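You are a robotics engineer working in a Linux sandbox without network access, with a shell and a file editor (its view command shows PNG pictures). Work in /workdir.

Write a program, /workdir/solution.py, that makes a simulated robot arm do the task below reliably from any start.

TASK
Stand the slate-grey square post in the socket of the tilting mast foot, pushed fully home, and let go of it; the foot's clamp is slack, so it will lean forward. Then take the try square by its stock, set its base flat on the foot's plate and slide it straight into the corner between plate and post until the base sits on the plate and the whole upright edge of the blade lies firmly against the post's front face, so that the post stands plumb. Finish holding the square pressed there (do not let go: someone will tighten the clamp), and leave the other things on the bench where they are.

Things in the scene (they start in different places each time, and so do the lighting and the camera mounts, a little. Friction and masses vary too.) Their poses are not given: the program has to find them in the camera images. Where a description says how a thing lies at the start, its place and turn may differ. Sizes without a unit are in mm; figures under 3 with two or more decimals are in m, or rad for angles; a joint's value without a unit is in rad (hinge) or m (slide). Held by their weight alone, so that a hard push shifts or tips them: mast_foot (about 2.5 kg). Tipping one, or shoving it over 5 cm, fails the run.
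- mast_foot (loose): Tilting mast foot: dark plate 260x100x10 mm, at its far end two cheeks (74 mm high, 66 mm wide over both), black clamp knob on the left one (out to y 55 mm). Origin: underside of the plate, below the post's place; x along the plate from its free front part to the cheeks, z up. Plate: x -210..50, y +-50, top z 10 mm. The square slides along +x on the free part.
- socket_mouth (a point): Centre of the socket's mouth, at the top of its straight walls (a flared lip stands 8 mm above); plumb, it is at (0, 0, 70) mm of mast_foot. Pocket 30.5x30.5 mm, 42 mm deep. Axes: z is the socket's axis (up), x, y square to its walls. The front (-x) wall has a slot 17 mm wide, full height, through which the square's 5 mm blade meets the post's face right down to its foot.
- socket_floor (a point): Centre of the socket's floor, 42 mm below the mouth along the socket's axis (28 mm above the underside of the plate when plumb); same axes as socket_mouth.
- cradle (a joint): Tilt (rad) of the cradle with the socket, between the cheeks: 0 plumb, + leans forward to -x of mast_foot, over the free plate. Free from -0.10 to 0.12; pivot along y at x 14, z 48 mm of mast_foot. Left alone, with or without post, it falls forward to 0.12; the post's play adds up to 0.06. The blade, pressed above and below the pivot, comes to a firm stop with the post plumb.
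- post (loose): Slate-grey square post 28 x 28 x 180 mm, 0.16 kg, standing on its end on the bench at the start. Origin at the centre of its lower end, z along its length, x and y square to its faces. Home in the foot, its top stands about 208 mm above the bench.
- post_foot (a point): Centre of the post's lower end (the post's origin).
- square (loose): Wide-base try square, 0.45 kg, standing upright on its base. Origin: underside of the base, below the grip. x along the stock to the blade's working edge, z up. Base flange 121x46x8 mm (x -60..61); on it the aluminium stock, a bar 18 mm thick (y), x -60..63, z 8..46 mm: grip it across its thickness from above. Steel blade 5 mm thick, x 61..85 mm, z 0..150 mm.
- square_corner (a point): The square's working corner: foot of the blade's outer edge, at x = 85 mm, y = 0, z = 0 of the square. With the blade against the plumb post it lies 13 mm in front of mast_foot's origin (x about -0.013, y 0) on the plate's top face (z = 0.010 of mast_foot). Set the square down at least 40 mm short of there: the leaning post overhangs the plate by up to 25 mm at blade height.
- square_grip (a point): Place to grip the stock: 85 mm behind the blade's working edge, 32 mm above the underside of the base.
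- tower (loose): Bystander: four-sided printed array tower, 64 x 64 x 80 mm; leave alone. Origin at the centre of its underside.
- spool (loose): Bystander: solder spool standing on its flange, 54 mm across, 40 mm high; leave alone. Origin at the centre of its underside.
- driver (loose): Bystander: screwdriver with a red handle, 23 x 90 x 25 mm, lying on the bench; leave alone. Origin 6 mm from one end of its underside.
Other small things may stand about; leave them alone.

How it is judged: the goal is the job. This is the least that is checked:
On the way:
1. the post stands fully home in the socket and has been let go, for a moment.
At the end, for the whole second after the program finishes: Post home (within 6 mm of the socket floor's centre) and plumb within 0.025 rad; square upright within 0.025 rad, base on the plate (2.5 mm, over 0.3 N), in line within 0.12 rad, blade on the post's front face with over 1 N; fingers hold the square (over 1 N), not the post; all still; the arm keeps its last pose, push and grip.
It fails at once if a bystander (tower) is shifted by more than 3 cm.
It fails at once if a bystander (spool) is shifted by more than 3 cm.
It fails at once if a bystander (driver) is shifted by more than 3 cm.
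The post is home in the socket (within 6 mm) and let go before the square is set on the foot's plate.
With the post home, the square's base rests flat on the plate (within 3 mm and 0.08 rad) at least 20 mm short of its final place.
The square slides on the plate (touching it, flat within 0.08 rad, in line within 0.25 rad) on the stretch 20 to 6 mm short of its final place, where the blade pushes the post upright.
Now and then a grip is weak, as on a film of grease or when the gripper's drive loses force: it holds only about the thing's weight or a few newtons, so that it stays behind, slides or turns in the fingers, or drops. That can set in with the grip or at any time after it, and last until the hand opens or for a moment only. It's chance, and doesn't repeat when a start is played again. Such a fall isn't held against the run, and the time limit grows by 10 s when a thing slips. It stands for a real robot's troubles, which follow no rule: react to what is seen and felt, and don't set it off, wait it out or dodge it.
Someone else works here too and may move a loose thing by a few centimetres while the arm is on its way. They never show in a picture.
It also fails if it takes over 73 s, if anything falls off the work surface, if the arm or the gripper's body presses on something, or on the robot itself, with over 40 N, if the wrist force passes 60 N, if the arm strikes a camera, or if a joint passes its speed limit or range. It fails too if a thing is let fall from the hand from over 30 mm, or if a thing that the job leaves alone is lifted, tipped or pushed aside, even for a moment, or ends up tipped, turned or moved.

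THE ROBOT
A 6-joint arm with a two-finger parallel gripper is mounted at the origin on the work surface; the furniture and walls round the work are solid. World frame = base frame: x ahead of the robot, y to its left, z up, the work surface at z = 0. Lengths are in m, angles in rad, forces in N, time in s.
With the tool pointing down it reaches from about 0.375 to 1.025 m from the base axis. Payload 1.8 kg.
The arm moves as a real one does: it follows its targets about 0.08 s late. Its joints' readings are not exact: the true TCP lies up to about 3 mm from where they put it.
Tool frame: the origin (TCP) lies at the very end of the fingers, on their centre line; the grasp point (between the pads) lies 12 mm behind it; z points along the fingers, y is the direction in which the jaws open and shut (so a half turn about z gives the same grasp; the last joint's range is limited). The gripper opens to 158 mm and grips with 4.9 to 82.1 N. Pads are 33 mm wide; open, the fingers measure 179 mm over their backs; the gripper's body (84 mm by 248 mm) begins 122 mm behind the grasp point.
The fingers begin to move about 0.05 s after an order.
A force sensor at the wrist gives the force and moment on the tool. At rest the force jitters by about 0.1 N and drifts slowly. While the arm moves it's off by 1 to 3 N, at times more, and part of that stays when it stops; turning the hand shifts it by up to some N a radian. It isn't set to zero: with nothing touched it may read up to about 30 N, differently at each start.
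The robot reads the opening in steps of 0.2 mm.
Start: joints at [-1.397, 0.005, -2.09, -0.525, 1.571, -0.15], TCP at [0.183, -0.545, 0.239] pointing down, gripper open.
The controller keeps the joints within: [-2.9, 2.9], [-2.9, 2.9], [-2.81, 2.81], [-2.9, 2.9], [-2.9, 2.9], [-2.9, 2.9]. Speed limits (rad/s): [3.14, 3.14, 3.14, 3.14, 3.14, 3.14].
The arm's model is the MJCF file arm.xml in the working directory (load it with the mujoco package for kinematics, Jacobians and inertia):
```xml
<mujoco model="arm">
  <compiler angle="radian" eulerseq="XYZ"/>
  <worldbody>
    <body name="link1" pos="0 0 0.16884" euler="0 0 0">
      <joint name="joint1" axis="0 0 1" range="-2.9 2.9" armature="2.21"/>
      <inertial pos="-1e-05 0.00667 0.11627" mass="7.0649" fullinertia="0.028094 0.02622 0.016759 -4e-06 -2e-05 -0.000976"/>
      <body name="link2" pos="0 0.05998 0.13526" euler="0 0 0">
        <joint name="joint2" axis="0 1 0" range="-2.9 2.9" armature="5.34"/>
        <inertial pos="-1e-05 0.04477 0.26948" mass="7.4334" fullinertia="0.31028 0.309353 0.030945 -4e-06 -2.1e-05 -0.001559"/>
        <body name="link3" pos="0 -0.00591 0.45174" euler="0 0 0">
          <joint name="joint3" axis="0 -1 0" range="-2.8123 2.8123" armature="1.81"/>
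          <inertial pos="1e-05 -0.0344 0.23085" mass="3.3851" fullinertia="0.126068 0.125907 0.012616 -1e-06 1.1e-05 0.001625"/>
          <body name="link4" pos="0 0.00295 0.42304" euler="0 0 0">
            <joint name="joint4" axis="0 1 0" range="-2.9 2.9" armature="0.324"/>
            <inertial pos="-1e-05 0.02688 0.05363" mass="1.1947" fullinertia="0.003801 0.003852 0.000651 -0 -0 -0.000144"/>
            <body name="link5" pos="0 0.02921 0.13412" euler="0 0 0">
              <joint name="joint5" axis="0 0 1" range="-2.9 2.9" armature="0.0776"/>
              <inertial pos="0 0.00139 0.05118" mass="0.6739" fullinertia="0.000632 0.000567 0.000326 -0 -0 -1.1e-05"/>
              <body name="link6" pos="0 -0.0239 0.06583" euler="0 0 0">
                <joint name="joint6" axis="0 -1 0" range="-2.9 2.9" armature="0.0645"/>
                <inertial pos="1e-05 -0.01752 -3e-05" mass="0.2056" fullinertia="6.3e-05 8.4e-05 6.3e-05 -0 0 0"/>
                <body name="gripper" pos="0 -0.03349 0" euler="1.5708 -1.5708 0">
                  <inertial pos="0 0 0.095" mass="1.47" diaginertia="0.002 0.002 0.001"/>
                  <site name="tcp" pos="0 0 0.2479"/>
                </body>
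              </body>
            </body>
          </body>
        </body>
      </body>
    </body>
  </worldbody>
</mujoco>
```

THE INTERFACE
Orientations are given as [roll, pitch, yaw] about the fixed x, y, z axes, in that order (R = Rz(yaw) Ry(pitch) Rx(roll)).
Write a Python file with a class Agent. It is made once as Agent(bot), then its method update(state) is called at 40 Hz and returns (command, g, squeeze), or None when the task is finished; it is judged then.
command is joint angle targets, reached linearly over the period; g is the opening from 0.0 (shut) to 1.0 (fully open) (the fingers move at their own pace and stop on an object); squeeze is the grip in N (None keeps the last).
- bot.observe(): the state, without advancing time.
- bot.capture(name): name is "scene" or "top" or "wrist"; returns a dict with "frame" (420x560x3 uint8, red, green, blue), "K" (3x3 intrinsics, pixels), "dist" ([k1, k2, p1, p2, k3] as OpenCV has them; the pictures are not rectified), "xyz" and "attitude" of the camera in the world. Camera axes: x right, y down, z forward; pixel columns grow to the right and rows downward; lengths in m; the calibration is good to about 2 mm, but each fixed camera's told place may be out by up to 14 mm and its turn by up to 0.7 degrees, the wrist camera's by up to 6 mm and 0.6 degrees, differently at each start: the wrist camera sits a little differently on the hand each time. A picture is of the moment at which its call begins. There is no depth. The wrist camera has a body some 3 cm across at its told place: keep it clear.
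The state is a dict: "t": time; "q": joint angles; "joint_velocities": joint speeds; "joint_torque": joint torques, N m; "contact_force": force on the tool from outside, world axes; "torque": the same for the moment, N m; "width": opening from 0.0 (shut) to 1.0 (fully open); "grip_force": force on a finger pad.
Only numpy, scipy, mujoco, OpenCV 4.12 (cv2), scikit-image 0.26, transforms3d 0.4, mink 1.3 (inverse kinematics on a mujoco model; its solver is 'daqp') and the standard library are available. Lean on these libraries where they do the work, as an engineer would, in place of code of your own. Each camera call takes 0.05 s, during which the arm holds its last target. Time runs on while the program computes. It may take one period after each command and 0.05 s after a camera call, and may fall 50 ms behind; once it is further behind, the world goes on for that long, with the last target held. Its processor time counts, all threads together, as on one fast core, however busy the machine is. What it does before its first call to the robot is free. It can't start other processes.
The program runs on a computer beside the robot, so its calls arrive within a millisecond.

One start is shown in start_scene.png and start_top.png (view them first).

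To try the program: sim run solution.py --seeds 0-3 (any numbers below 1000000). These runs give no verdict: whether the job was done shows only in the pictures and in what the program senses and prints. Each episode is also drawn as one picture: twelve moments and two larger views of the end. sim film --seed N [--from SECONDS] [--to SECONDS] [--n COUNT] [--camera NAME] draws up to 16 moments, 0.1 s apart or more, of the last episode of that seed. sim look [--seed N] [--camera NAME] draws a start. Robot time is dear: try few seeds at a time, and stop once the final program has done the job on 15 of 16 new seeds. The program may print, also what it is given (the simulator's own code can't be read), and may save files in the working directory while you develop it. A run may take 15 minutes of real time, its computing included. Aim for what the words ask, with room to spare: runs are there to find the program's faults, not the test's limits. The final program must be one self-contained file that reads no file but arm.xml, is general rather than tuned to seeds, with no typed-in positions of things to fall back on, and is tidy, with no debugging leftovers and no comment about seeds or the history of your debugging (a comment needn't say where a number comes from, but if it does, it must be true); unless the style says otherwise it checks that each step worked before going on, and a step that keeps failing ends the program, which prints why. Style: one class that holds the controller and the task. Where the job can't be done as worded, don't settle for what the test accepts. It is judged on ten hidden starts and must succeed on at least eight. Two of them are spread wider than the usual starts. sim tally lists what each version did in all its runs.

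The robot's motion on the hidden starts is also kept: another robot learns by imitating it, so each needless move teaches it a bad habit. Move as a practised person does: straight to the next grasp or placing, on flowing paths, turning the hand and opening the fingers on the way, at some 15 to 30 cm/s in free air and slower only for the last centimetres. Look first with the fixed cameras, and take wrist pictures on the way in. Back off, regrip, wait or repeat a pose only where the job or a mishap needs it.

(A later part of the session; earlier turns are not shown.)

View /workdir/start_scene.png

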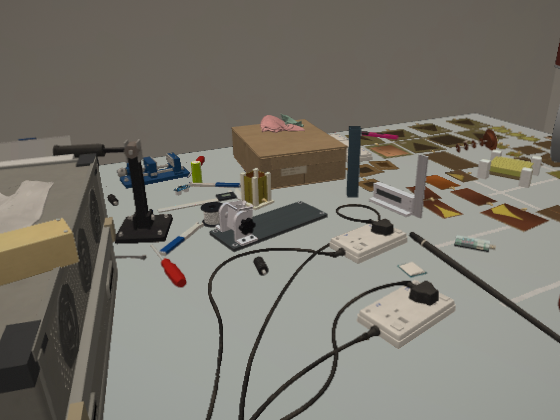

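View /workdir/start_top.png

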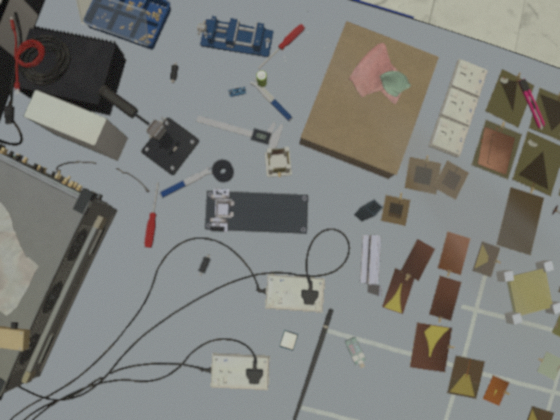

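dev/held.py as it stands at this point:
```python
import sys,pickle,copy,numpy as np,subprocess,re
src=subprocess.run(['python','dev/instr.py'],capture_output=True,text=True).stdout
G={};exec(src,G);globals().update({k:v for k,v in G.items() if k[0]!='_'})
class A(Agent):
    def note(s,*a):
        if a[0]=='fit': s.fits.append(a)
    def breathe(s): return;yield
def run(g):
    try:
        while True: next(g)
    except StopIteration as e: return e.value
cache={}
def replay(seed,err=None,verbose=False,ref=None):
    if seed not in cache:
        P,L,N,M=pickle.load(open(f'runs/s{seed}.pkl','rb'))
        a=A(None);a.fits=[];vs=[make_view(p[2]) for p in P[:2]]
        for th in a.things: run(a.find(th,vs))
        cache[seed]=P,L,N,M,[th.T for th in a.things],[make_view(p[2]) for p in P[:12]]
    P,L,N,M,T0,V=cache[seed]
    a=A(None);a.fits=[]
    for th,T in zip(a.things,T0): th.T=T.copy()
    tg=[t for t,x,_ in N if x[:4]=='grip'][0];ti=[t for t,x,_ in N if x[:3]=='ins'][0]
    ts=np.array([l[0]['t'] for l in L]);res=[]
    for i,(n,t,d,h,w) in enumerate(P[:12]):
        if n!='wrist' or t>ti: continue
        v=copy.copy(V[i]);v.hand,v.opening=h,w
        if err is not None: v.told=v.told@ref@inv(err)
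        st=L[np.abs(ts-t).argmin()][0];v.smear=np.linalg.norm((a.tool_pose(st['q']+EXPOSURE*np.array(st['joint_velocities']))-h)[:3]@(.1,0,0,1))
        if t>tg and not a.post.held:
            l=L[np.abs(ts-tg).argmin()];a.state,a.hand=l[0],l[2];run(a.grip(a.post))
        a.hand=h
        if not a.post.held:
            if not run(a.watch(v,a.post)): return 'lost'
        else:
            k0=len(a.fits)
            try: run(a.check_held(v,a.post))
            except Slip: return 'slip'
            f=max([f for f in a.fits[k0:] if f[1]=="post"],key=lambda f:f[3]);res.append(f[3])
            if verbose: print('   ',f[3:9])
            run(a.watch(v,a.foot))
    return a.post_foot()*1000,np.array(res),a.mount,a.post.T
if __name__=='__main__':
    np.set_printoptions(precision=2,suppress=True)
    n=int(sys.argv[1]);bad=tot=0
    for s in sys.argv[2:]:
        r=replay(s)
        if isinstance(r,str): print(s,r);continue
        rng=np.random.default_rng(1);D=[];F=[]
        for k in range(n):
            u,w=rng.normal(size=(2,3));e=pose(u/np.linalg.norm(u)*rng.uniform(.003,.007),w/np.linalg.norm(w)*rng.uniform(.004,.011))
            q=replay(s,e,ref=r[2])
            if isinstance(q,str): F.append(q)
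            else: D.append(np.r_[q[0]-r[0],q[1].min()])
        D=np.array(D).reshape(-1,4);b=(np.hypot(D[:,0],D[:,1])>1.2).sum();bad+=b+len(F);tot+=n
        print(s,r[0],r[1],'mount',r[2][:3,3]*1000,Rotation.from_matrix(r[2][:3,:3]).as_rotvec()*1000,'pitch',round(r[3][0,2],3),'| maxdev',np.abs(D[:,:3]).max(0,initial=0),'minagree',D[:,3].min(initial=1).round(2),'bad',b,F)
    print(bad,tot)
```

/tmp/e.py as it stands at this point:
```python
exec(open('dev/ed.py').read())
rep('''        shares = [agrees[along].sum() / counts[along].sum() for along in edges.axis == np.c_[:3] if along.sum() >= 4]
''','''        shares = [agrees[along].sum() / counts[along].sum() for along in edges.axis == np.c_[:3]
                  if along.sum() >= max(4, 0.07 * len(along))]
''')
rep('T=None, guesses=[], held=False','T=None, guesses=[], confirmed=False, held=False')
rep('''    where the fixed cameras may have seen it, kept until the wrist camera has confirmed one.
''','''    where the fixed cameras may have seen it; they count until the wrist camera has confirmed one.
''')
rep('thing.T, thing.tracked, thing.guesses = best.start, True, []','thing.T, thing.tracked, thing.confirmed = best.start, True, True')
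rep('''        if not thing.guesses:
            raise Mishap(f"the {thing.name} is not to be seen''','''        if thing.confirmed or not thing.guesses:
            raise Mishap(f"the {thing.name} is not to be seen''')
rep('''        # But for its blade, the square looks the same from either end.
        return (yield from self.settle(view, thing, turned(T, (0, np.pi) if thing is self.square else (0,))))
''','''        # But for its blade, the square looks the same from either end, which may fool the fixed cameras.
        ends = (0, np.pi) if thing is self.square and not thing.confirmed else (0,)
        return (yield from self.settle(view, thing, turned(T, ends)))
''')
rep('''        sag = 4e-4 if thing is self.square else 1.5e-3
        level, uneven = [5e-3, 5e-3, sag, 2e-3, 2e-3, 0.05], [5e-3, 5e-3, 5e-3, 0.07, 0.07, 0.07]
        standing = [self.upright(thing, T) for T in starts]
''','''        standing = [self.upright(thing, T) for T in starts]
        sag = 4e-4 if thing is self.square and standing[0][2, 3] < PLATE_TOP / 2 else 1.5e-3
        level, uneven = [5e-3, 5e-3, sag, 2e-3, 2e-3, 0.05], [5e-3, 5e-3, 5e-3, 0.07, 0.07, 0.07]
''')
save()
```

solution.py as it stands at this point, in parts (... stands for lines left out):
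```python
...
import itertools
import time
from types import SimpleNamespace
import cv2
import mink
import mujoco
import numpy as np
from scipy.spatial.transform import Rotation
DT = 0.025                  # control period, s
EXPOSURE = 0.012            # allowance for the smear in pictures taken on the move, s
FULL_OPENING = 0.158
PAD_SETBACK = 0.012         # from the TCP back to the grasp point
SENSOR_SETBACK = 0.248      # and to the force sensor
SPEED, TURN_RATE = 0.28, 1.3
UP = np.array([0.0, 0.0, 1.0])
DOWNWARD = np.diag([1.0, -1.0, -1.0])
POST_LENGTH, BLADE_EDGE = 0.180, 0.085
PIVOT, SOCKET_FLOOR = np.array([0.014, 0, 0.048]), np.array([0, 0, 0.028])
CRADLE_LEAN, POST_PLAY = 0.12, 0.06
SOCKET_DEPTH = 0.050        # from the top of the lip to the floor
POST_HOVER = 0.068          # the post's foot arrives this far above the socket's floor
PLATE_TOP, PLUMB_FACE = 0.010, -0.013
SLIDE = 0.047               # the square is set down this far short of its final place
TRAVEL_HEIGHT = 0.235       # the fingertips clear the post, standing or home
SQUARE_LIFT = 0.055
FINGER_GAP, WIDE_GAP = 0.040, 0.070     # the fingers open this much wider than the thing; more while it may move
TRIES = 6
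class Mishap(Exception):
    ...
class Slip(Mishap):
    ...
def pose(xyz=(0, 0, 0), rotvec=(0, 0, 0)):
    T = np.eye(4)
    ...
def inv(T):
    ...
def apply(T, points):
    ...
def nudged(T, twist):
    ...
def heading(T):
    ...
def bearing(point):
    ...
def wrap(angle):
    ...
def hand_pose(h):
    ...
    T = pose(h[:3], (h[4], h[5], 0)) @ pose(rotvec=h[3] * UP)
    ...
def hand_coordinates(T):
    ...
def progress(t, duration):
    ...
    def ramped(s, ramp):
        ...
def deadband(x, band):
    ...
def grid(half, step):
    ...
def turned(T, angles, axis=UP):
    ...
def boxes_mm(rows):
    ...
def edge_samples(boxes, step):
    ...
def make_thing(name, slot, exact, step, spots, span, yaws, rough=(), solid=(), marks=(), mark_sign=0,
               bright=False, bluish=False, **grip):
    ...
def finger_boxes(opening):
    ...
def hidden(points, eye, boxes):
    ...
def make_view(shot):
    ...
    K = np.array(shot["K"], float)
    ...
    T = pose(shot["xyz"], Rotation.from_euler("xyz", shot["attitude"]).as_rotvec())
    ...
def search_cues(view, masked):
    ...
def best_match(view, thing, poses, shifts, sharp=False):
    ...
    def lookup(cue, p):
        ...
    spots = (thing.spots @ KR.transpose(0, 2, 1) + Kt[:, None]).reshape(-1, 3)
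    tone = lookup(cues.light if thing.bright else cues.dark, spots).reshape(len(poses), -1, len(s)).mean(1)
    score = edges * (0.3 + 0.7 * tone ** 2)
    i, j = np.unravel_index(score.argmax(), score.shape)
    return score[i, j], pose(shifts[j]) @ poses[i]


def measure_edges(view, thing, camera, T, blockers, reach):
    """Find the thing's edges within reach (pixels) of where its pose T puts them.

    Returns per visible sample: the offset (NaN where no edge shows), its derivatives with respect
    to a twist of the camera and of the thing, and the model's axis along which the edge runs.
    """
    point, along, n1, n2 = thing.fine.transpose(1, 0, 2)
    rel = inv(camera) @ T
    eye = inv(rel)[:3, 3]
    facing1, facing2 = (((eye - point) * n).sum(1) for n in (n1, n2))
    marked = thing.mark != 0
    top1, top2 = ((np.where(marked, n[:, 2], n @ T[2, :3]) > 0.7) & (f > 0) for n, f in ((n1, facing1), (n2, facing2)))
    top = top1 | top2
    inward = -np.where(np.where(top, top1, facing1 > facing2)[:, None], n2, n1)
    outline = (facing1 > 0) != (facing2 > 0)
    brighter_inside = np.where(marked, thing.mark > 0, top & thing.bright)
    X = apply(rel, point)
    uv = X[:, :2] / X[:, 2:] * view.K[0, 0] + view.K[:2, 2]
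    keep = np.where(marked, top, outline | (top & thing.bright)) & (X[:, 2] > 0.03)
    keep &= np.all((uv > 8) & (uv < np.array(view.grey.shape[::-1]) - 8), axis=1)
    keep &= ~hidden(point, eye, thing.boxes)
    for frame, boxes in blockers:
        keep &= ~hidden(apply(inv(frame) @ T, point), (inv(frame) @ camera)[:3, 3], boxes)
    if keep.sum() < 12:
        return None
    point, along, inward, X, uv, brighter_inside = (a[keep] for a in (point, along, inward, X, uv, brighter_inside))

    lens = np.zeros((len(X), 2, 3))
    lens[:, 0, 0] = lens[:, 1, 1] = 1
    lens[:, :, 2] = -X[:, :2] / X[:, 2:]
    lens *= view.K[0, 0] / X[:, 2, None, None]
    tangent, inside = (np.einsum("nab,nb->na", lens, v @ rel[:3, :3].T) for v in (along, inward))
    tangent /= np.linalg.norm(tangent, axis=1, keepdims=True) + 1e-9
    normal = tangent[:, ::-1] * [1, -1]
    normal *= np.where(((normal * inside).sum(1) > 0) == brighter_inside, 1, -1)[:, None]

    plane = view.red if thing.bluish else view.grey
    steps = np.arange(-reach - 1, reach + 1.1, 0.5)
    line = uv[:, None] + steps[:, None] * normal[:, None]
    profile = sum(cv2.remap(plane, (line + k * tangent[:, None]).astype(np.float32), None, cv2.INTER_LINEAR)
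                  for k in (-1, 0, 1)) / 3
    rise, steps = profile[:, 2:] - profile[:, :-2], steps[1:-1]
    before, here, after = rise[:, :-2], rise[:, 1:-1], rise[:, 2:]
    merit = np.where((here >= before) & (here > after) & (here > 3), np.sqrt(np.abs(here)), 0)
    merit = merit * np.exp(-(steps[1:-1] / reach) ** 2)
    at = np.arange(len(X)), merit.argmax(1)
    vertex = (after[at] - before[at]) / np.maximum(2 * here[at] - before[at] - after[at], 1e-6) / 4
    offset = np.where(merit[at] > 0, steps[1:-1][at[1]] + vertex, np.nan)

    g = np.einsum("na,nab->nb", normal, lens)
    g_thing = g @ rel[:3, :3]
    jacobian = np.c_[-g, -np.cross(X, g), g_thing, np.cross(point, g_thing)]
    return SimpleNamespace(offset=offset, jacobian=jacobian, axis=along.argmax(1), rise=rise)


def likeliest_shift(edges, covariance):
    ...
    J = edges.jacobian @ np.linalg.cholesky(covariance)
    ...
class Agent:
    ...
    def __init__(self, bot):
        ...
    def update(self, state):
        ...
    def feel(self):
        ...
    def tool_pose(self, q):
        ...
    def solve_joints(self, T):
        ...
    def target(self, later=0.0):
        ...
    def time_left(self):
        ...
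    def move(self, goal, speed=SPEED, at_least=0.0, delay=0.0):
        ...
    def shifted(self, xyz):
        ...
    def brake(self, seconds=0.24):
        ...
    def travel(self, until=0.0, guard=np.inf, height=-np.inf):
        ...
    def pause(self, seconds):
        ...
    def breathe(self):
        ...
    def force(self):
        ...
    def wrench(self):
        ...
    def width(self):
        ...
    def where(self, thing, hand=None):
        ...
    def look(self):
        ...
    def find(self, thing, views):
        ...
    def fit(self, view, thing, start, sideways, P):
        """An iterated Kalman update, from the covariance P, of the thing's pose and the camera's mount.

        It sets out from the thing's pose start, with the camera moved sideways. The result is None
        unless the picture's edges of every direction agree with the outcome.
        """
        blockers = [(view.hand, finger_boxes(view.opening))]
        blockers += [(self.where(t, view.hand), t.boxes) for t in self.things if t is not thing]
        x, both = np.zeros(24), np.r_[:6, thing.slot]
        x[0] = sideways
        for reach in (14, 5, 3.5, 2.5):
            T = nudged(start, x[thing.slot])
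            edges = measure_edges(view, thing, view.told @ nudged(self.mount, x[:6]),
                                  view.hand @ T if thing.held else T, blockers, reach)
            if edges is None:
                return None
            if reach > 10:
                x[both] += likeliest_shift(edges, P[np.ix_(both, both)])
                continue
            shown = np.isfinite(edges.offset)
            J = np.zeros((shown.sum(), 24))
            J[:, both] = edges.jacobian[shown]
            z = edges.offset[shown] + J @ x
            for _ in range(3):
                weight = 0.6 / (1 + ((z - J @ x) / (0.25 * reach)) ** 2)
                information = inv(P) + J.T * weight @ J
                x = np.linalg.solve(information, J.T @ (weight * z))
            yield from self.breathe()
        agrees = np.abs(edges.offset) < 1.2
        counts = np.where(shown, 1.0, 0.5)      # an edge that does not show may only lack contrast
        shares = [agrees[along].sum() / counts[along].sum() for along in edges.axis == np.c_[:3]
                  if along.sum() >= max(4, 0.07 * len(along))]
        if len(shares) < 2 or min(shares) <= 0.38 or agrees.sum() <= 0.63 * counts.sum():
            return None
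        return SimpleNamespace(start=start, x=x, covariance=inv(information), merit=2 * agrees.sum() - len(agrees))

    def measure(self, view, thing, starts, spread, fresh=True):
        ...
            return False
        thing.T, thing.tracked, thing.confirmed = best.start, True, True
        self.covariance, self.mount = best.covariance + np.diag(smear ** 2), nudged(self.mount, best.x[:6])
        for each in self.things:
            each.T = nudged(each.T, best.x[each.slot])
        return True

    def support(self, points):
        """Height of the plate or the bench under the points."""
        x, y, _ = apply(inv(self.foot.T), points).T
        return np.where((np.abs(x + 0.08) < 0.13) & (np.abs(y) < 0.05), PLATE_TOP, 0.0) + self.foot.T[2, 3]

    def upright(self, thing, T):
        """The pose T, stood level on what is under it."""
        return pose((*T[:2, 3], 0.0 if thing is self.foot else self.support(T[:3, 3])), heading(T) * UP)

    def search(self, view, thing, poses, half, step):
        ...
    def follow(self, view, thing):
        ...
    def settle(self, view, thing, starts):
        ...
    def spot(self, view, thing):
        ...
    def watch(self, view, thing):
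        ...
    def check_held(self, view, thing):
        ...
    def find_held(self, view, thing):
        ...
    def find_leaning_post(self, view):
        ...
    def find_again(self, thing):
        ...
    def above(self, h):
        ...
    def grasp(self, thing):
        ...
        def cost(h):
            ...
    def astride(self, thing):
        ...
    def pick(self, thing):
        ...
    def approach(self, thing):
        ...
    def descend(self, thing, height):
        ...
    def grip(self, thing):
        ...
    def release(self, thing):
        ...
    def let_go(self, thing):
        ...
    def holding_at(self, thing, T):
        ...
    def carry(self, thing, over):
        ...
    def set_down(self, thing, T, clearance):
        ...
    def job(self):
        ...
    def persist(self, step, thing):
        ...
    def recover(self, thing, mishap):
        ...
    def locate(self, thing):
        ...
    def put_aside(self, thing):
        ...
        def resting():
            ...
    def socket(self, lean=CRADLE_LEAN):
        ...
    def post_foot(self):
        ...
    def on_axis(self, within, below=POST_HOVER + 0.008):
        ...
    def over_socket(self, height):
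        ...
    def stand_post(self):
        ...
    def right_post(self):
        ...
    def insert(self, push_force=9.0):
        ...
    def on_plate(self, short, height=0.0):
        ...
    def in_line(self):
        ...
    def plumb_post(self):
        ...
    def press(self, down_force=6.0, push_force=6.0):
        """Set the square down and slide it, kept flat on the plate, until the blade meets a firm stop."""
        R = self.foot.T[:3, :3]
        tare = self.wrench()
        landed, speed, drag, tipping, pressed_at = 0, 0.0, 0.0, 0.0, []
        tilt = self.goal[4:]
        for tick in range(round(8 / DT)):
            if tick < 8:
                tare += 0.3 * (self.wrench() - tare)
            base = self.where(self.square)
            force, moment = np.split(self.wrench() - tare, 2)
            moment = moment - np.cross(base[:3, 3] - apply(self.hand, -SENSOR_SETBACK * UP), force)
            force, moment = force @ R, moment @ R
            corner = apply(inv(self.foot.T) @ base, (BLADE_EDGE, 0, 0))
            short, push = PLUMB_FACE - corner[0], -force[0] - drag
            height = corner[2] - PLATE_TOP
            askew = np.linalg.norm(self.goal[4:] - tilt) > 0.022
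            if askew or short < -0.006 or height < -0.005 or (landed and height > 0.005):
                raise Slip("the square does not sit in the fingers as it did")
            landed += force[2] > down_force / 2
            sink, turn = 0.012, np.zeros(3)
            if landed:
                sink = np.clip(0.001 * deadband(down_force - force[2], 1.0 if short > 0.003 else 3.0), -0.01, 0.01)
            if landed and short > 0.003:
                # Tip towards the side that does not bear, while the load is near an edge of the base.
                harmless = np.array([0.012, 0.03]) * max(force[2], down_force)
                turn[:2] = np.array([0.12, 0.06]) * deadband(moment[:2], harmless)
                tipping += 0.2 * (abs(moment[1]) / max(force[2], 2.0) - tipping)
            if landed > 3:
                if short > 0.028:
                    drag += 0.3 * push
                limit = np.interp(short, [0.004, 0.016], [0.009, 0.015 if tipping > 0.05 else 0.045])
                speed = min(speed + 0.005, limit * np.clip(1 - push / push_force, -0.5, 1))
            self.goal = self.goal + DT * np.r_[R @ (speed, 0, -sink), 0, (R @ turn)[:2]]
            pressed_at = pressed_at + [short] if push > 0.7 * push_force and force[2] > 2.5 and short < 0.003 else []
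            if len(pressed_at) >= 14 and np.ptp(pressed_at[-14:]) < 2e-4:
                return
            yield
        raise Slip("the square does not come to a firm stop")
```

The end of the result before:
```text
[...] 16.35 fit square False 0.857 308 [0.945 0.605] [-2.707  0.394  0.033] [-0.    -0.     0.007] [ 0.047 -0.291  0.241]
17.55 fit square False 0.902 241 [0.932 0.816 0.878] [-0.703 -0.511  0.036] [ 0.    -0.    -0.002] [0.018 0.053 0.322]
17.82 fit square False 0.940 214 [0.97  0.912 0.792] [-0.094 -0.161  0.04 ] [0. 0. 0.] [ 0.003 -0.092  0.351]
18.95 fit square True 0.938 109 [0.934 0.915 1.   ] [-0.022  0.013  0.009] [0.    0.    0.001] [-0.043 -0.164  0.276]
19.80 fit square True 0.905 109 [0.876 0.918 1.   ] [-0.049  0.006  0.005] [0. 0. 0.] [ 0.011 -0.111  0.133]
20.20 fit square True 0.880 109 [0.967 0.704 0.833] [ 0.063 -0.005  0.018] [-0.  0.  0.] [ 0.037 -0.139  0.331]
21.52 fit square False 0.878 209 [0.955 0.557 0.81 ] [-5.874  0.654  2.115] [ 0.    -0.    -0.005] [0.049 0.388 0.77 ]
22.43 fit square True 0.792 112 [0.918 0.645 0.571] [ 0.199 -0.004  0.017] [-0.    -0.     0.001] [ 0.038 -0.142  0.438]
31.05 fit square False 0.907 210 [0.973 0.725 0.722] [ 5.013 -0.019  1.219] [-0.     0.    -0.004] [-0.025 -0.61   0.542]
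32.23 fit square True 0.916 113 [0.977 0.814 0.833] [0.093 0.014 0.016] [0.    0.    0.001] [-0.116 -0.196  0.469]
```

```bash
cd /workdir && python - <<'P'
import pickle,cv2,numpy as np
P,L,N,M=pickle.load(open('runs/s106.pkl','rb'));out=[]
for t,x,e in N:
    if e and 'square' in x and t>19.5 and t<32:
        d=P[e[0]][2];im=cv2.undistort(d['frame'],np.array(d['K']),np.array(d['dist']))[:,:,::-1]
        x0,y0,k=255,130,4;im=cv2.resize(im[y0:330,x0:350],None,fx=k,fy=k,interpolation=cv2.INTER_CUBIC)
        for (u,v),o in zip(e[1],e[3]): cv2.circle(im,(int((u-x0+.5)*k),int((v-y0+.5)*k)),2,(0,255,0) if abs(o)<1.2 else (0,0,255),-1)
        cv2.putText(im,f'{t:.2f}',(5,20),0,.6,(0,0,0));out.append(im)
cv2.imwrite('v.png',np.hstack(out))
P
```

View /workdir/v.png

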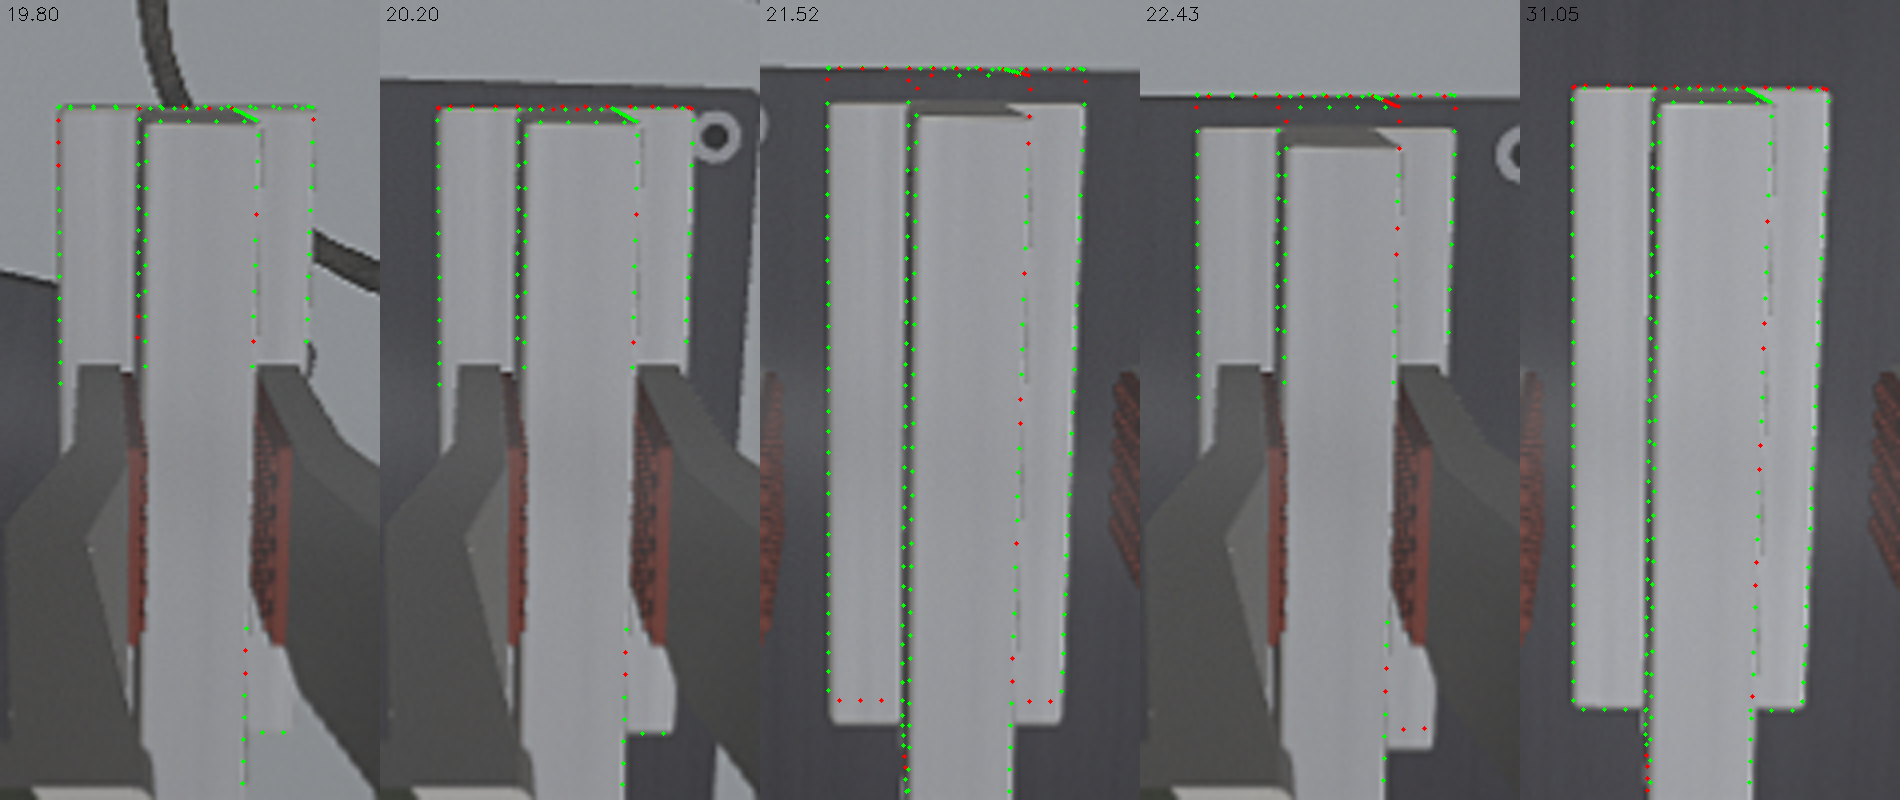

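```bash
cd /workdir && export OMP_NUM_THREADS=1 OPENBLAS_NUM_THREADS=1; cat > dev/sq.py <<'P'
import sys;args=sys.argv[1:];exec(open('dev/held.py').read().split("if __name__")[0])
np.set_printoptions(precision=2,suppress=True,linewidth=200)
for seed in args:
    P,L,N,M=pickle.load(open(f'runs/s{seed}.pkl','rb'))
    a=A(None);a.fits=[];vs=[make_view(p[2]) for p in P[:2]]
    for th in a.things: run(a.find(th,vs))
    a.mount=M;a.covariance[:6,:6]*=.2
    th=[t for t,x,_ in N if x[:4]=='home'][-1];tg=[t for t,x,_ in N if x[:4]=='grip' and t>th][0];tp=[t for t,x,_ in N if x[:3]=='prs'][0]
    ts=np.array([l[0]['t'] for l in L]);o=[]
    for n,t,d,h,w in P:
        if n!='wrist' or t<th-.2: continue
        v=make_view(d);v.hand,v.opening,v.smear=h,w,.001
        if t>tg and not a.square.held:
            l=L[np.abs(ts-tg).argmin()];a.state,a.hand=l[0],l[2];run(a.grip(a.square))
        a.hand=h
        if t<th: run(a.spot(v,a.foot));run(a.find_leaning_post(v))
        elif t>tp:
            if w>.03:
                a.release(a.square);T=a.upright(a.square,a.square.T);rng=np.random.default_rng(0);R=[]
                for k in range(12):
                    b=copy.copy(a);b.fits=[];sv=[x.T for x in a.things]
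                    ok=run(b.settle(v,a.square,[T@pose((rng.uniform(-.005,.005),0,0))]));R.append((inv(T)@a.square.T)[0,3]*1000 if ok else np.nan)
                    for x,y in zip(a.things,sv): x.T=y
                print('   released',np.array(R))
            break
        elif not a.square.held: run(a.watch(v,a.square))
        else:
            try: run(a.check_held(v,a.square))
            except Slip: o.append('SLIP')
            f=a.fits[-1];o.append(f'{f[3]:.2f}/{f[4]}/{f[5].min():.2f}');Tq=a.square.T[:3,3]*1000;run(a.watch(v,a.foot))
    print(seed,o,Tq)
P
S="104 105 106 107 20 21 22 24 25 26 27 5 8 10 12"; python dev/sq.py $S; cat > /tmp/e.py <<'P'
exec(open('dev/ed.py').read())
rep('def measure_edges(view, thing, camera, T, blockers, reach):','def measure_edges(view, thing, camera, T, blockers, reach, over_plate):')
rep('''    keep &= ~hidden(point, eye, thing.boxes)
''','''    keep &= ~hidden(point, eye, thing.boxes)
    if thing.bright and over_plate:
        keep &= top     # its shaded sides do not stand out from the dark plate
''')
rep('''            edges = measure_edges(view, thing, view.told @ nudged(self.mount, x[:6]),
                                  view.hand @ T if thing.held else T, blockers, reach)
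''','''            T = view.hand @ T if thing.held else T
            edges = measure_edges(view, thing, view.told @ nudged(self.mount, x[:6]), T, blockers, reach,
                                  self.over_plate(T[:3, 3]))
''')
rep('''    def support(self, points):
        """Height of the plate or the bench under the points."""
        x, y, _ = apply(inv(self.foot.T), points).T
        return np.where((np.abs(x + 0.08) < 0.13) & (np.abs(y) < 0.05), PLATE_TOP, 0.0) + self.foot.T[2, 3]
''','''    def over_plate(self, points):
        x, y, _ = apply(inv(self.foot.T), points).T
        return (np.abs(x + 0.08) < 0.13) & (np.abs(y) < 0.05)

    def support(self, points):
        """Height of the plate or the bench under the points."""
        return self.over_plate(points) * PLATE_TOP + self.foot.T[2, 3]
''')
rep('standing[0][2, 3] < PLATE_TOP / 2','not self.over_plate(starts[0][:3, 3])')
rep('''            pressed_at = pressed_at + [short] if push > 0.7 * push_force and force[2] > 2.5 and short < 0.003 else []
            if len(pressed_at) >= 14 and np.ptp(pressed_at[-14:]) < 2e-4:
                return
''','''            pressed_at = pressed_at + [short] if push > 0.7 * push_force and force[2] > 2.5 else []
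            if len(pressed_at) >= 14 and max(pressed_at[-14:]) < 0.003 and np.ptp(pressed_at[-14:]) < 2e-4:
                return
            if len(pressed_at) > 60:
                break
''')
rep('does not come to a firm stop"','does not come to a firm stop where the post should be plumb"')
save()
P
python /tmp/e.py; echo; python dev/sq.py $S
```

```text
104 ['0.97/174/0.95', '0.93/174/0.78', '0.92/176/0.72'] [ 2.76  0.11 20.49]
105 ['0.94/109/0.84', '0.95/109/0.89', '0.91/109/0.75'] [-1.14 -0.   21.76]
   released [-1.35 -1.61 -1.78 -1.81 -1.22 -1.13 -1.36 -1.27 -1.42 -1.12 -1.21 -1.81]
106 ['0.94/112/0.92', '0.91/112/0.88', '0.88/110/0.70', '0.88/205/0.47', '0.80/113/0.59'] [ 0.69  0.09 21.97]
107 ['0.97/111/0.92', '0.96/109/0.89', '0.88/109/0.67'] [-0.9   0.01 21.23]
20 ['0.92/159/0.86', '0.82/160/0.58', '0.80/160/0.57'] [-0.39  0.07 21.22]
21 ['0.89/157/0.62', '0.95/157/0.62', '0.95/157/0.56'] [-1.46  0.12 20.84]
22 ['0.98/159/0.88', '0.79/161/0.56', '0.79/161/0.56'] [ 1.76  0.08 20.81]
24 ['0.88/181/0.80', '0.83/184/0.67', '0.84/180/0.67'] [-1.59  0.06 21.06]
25 ['0.98/176/0.85', '0.81/178/0.75', '0.85/179/0.74'] [ 2.69  0.02 20.3 ]
26 ['0.95/162/0.80', '0.85/163/0.64', '0.86/162/0.64'] [ 1.95  0.02 20.64]
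27 ['0.99/157/0.97', '0.97/157/0.95', '0.96/157/0.96'] [-0.89  0.11 20.47]
5 ['0.96/157/0.92', '0.93/158/0.67', '0.94/156/0.67'] [-1.78  0.09 20.92]
8 ['0.91/169/0.85', '0.79/173/0.53', '0.79/174/0.53'] [-0.06  0.06 20.95]
10 ['0.82/129/0.78', '0.83/129/0.80', '0.85/131/0.78'] [ 2.27  0.01 20.94]
12 ['0.96/158/0.90', '0.89/158/0.64', '0.83/158/0.62'] [-1.05  0.08 21.23]

104 ['0.97/174/0.95', '0.98/83/0.94', '0.98/83/0.94'] [ 2.81  0.11 20.49]
105 ['0.94/109/0.84', '0.93/69/0.80', '0.96/69/0.90'] [-1.1   0.01 21.77]
   released [-2.64 -2.91 -3.09 -3.11 -2.5  -2.43 -2.66 -2.57 -2.71 -2.41 -2.5  -3.12]
106 ['0.94/112/0.92', '0.93/72/0.90', '0.97/70/0.96', '0.97/139/0.95', '0.84/72/0.56'] [-0.27  0.12 21.99]
107 ['0.97/111/0.92', '0.96/69/0.87', '1.00/69/1.00'] [-0.93  0.03 21.24]
20 ['0.92/159/0.86', '0.99/70/0.95', '0.99/69/0.94'] [-0.76  0.07 21.22]
21 ['0.89/157/0.62', '0.98/68/0.88', '0.98/68/0.80'] [-1.29  0.12 20.82]
22 ['0.98/159/0.88', '0.99/72/0.94', '0.98/72/0.88'] [ 1.73  0.09 20.8 ]
24 ['0.88/181/0.80', '0.88/81/0.86', '0.91/79/0.89'] [-1.57  0.08 21.04]
25 ['0.98/176/0.85', '0.96/84/0.94', '0.96/84/0.94'] [ 2.89  0.04 20.31]
26 ['0.95/162/0.80', '0.99/73/0.88', '0.97/72/0.88'] [ 1.95  0.03 20.61]
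27 ['0.99/157/0.97', '0.99/68/0.98', '0.96/68/0.94'] [-0.89  0.11 20.46]
5 ['0.96/157/0.92', '0.93/69/0.92', '0.95/68/0.94'] [-1.79  0.1  20.88]
8 ['0.91/169/0.85', '0.99/79/0.94', '0.99/78/0.99'] [-0.19  0.08 20.97]
10 ['0.82/129/0.78', '0.95/77/0.84', '0.95/80/0.84'] [ 2.03  0.04 20.96]
12 ['0.96/158/0.90', '0.96/68/0.88', '0.97/68/0.88'] [-1.01  0.09 21.19]
```

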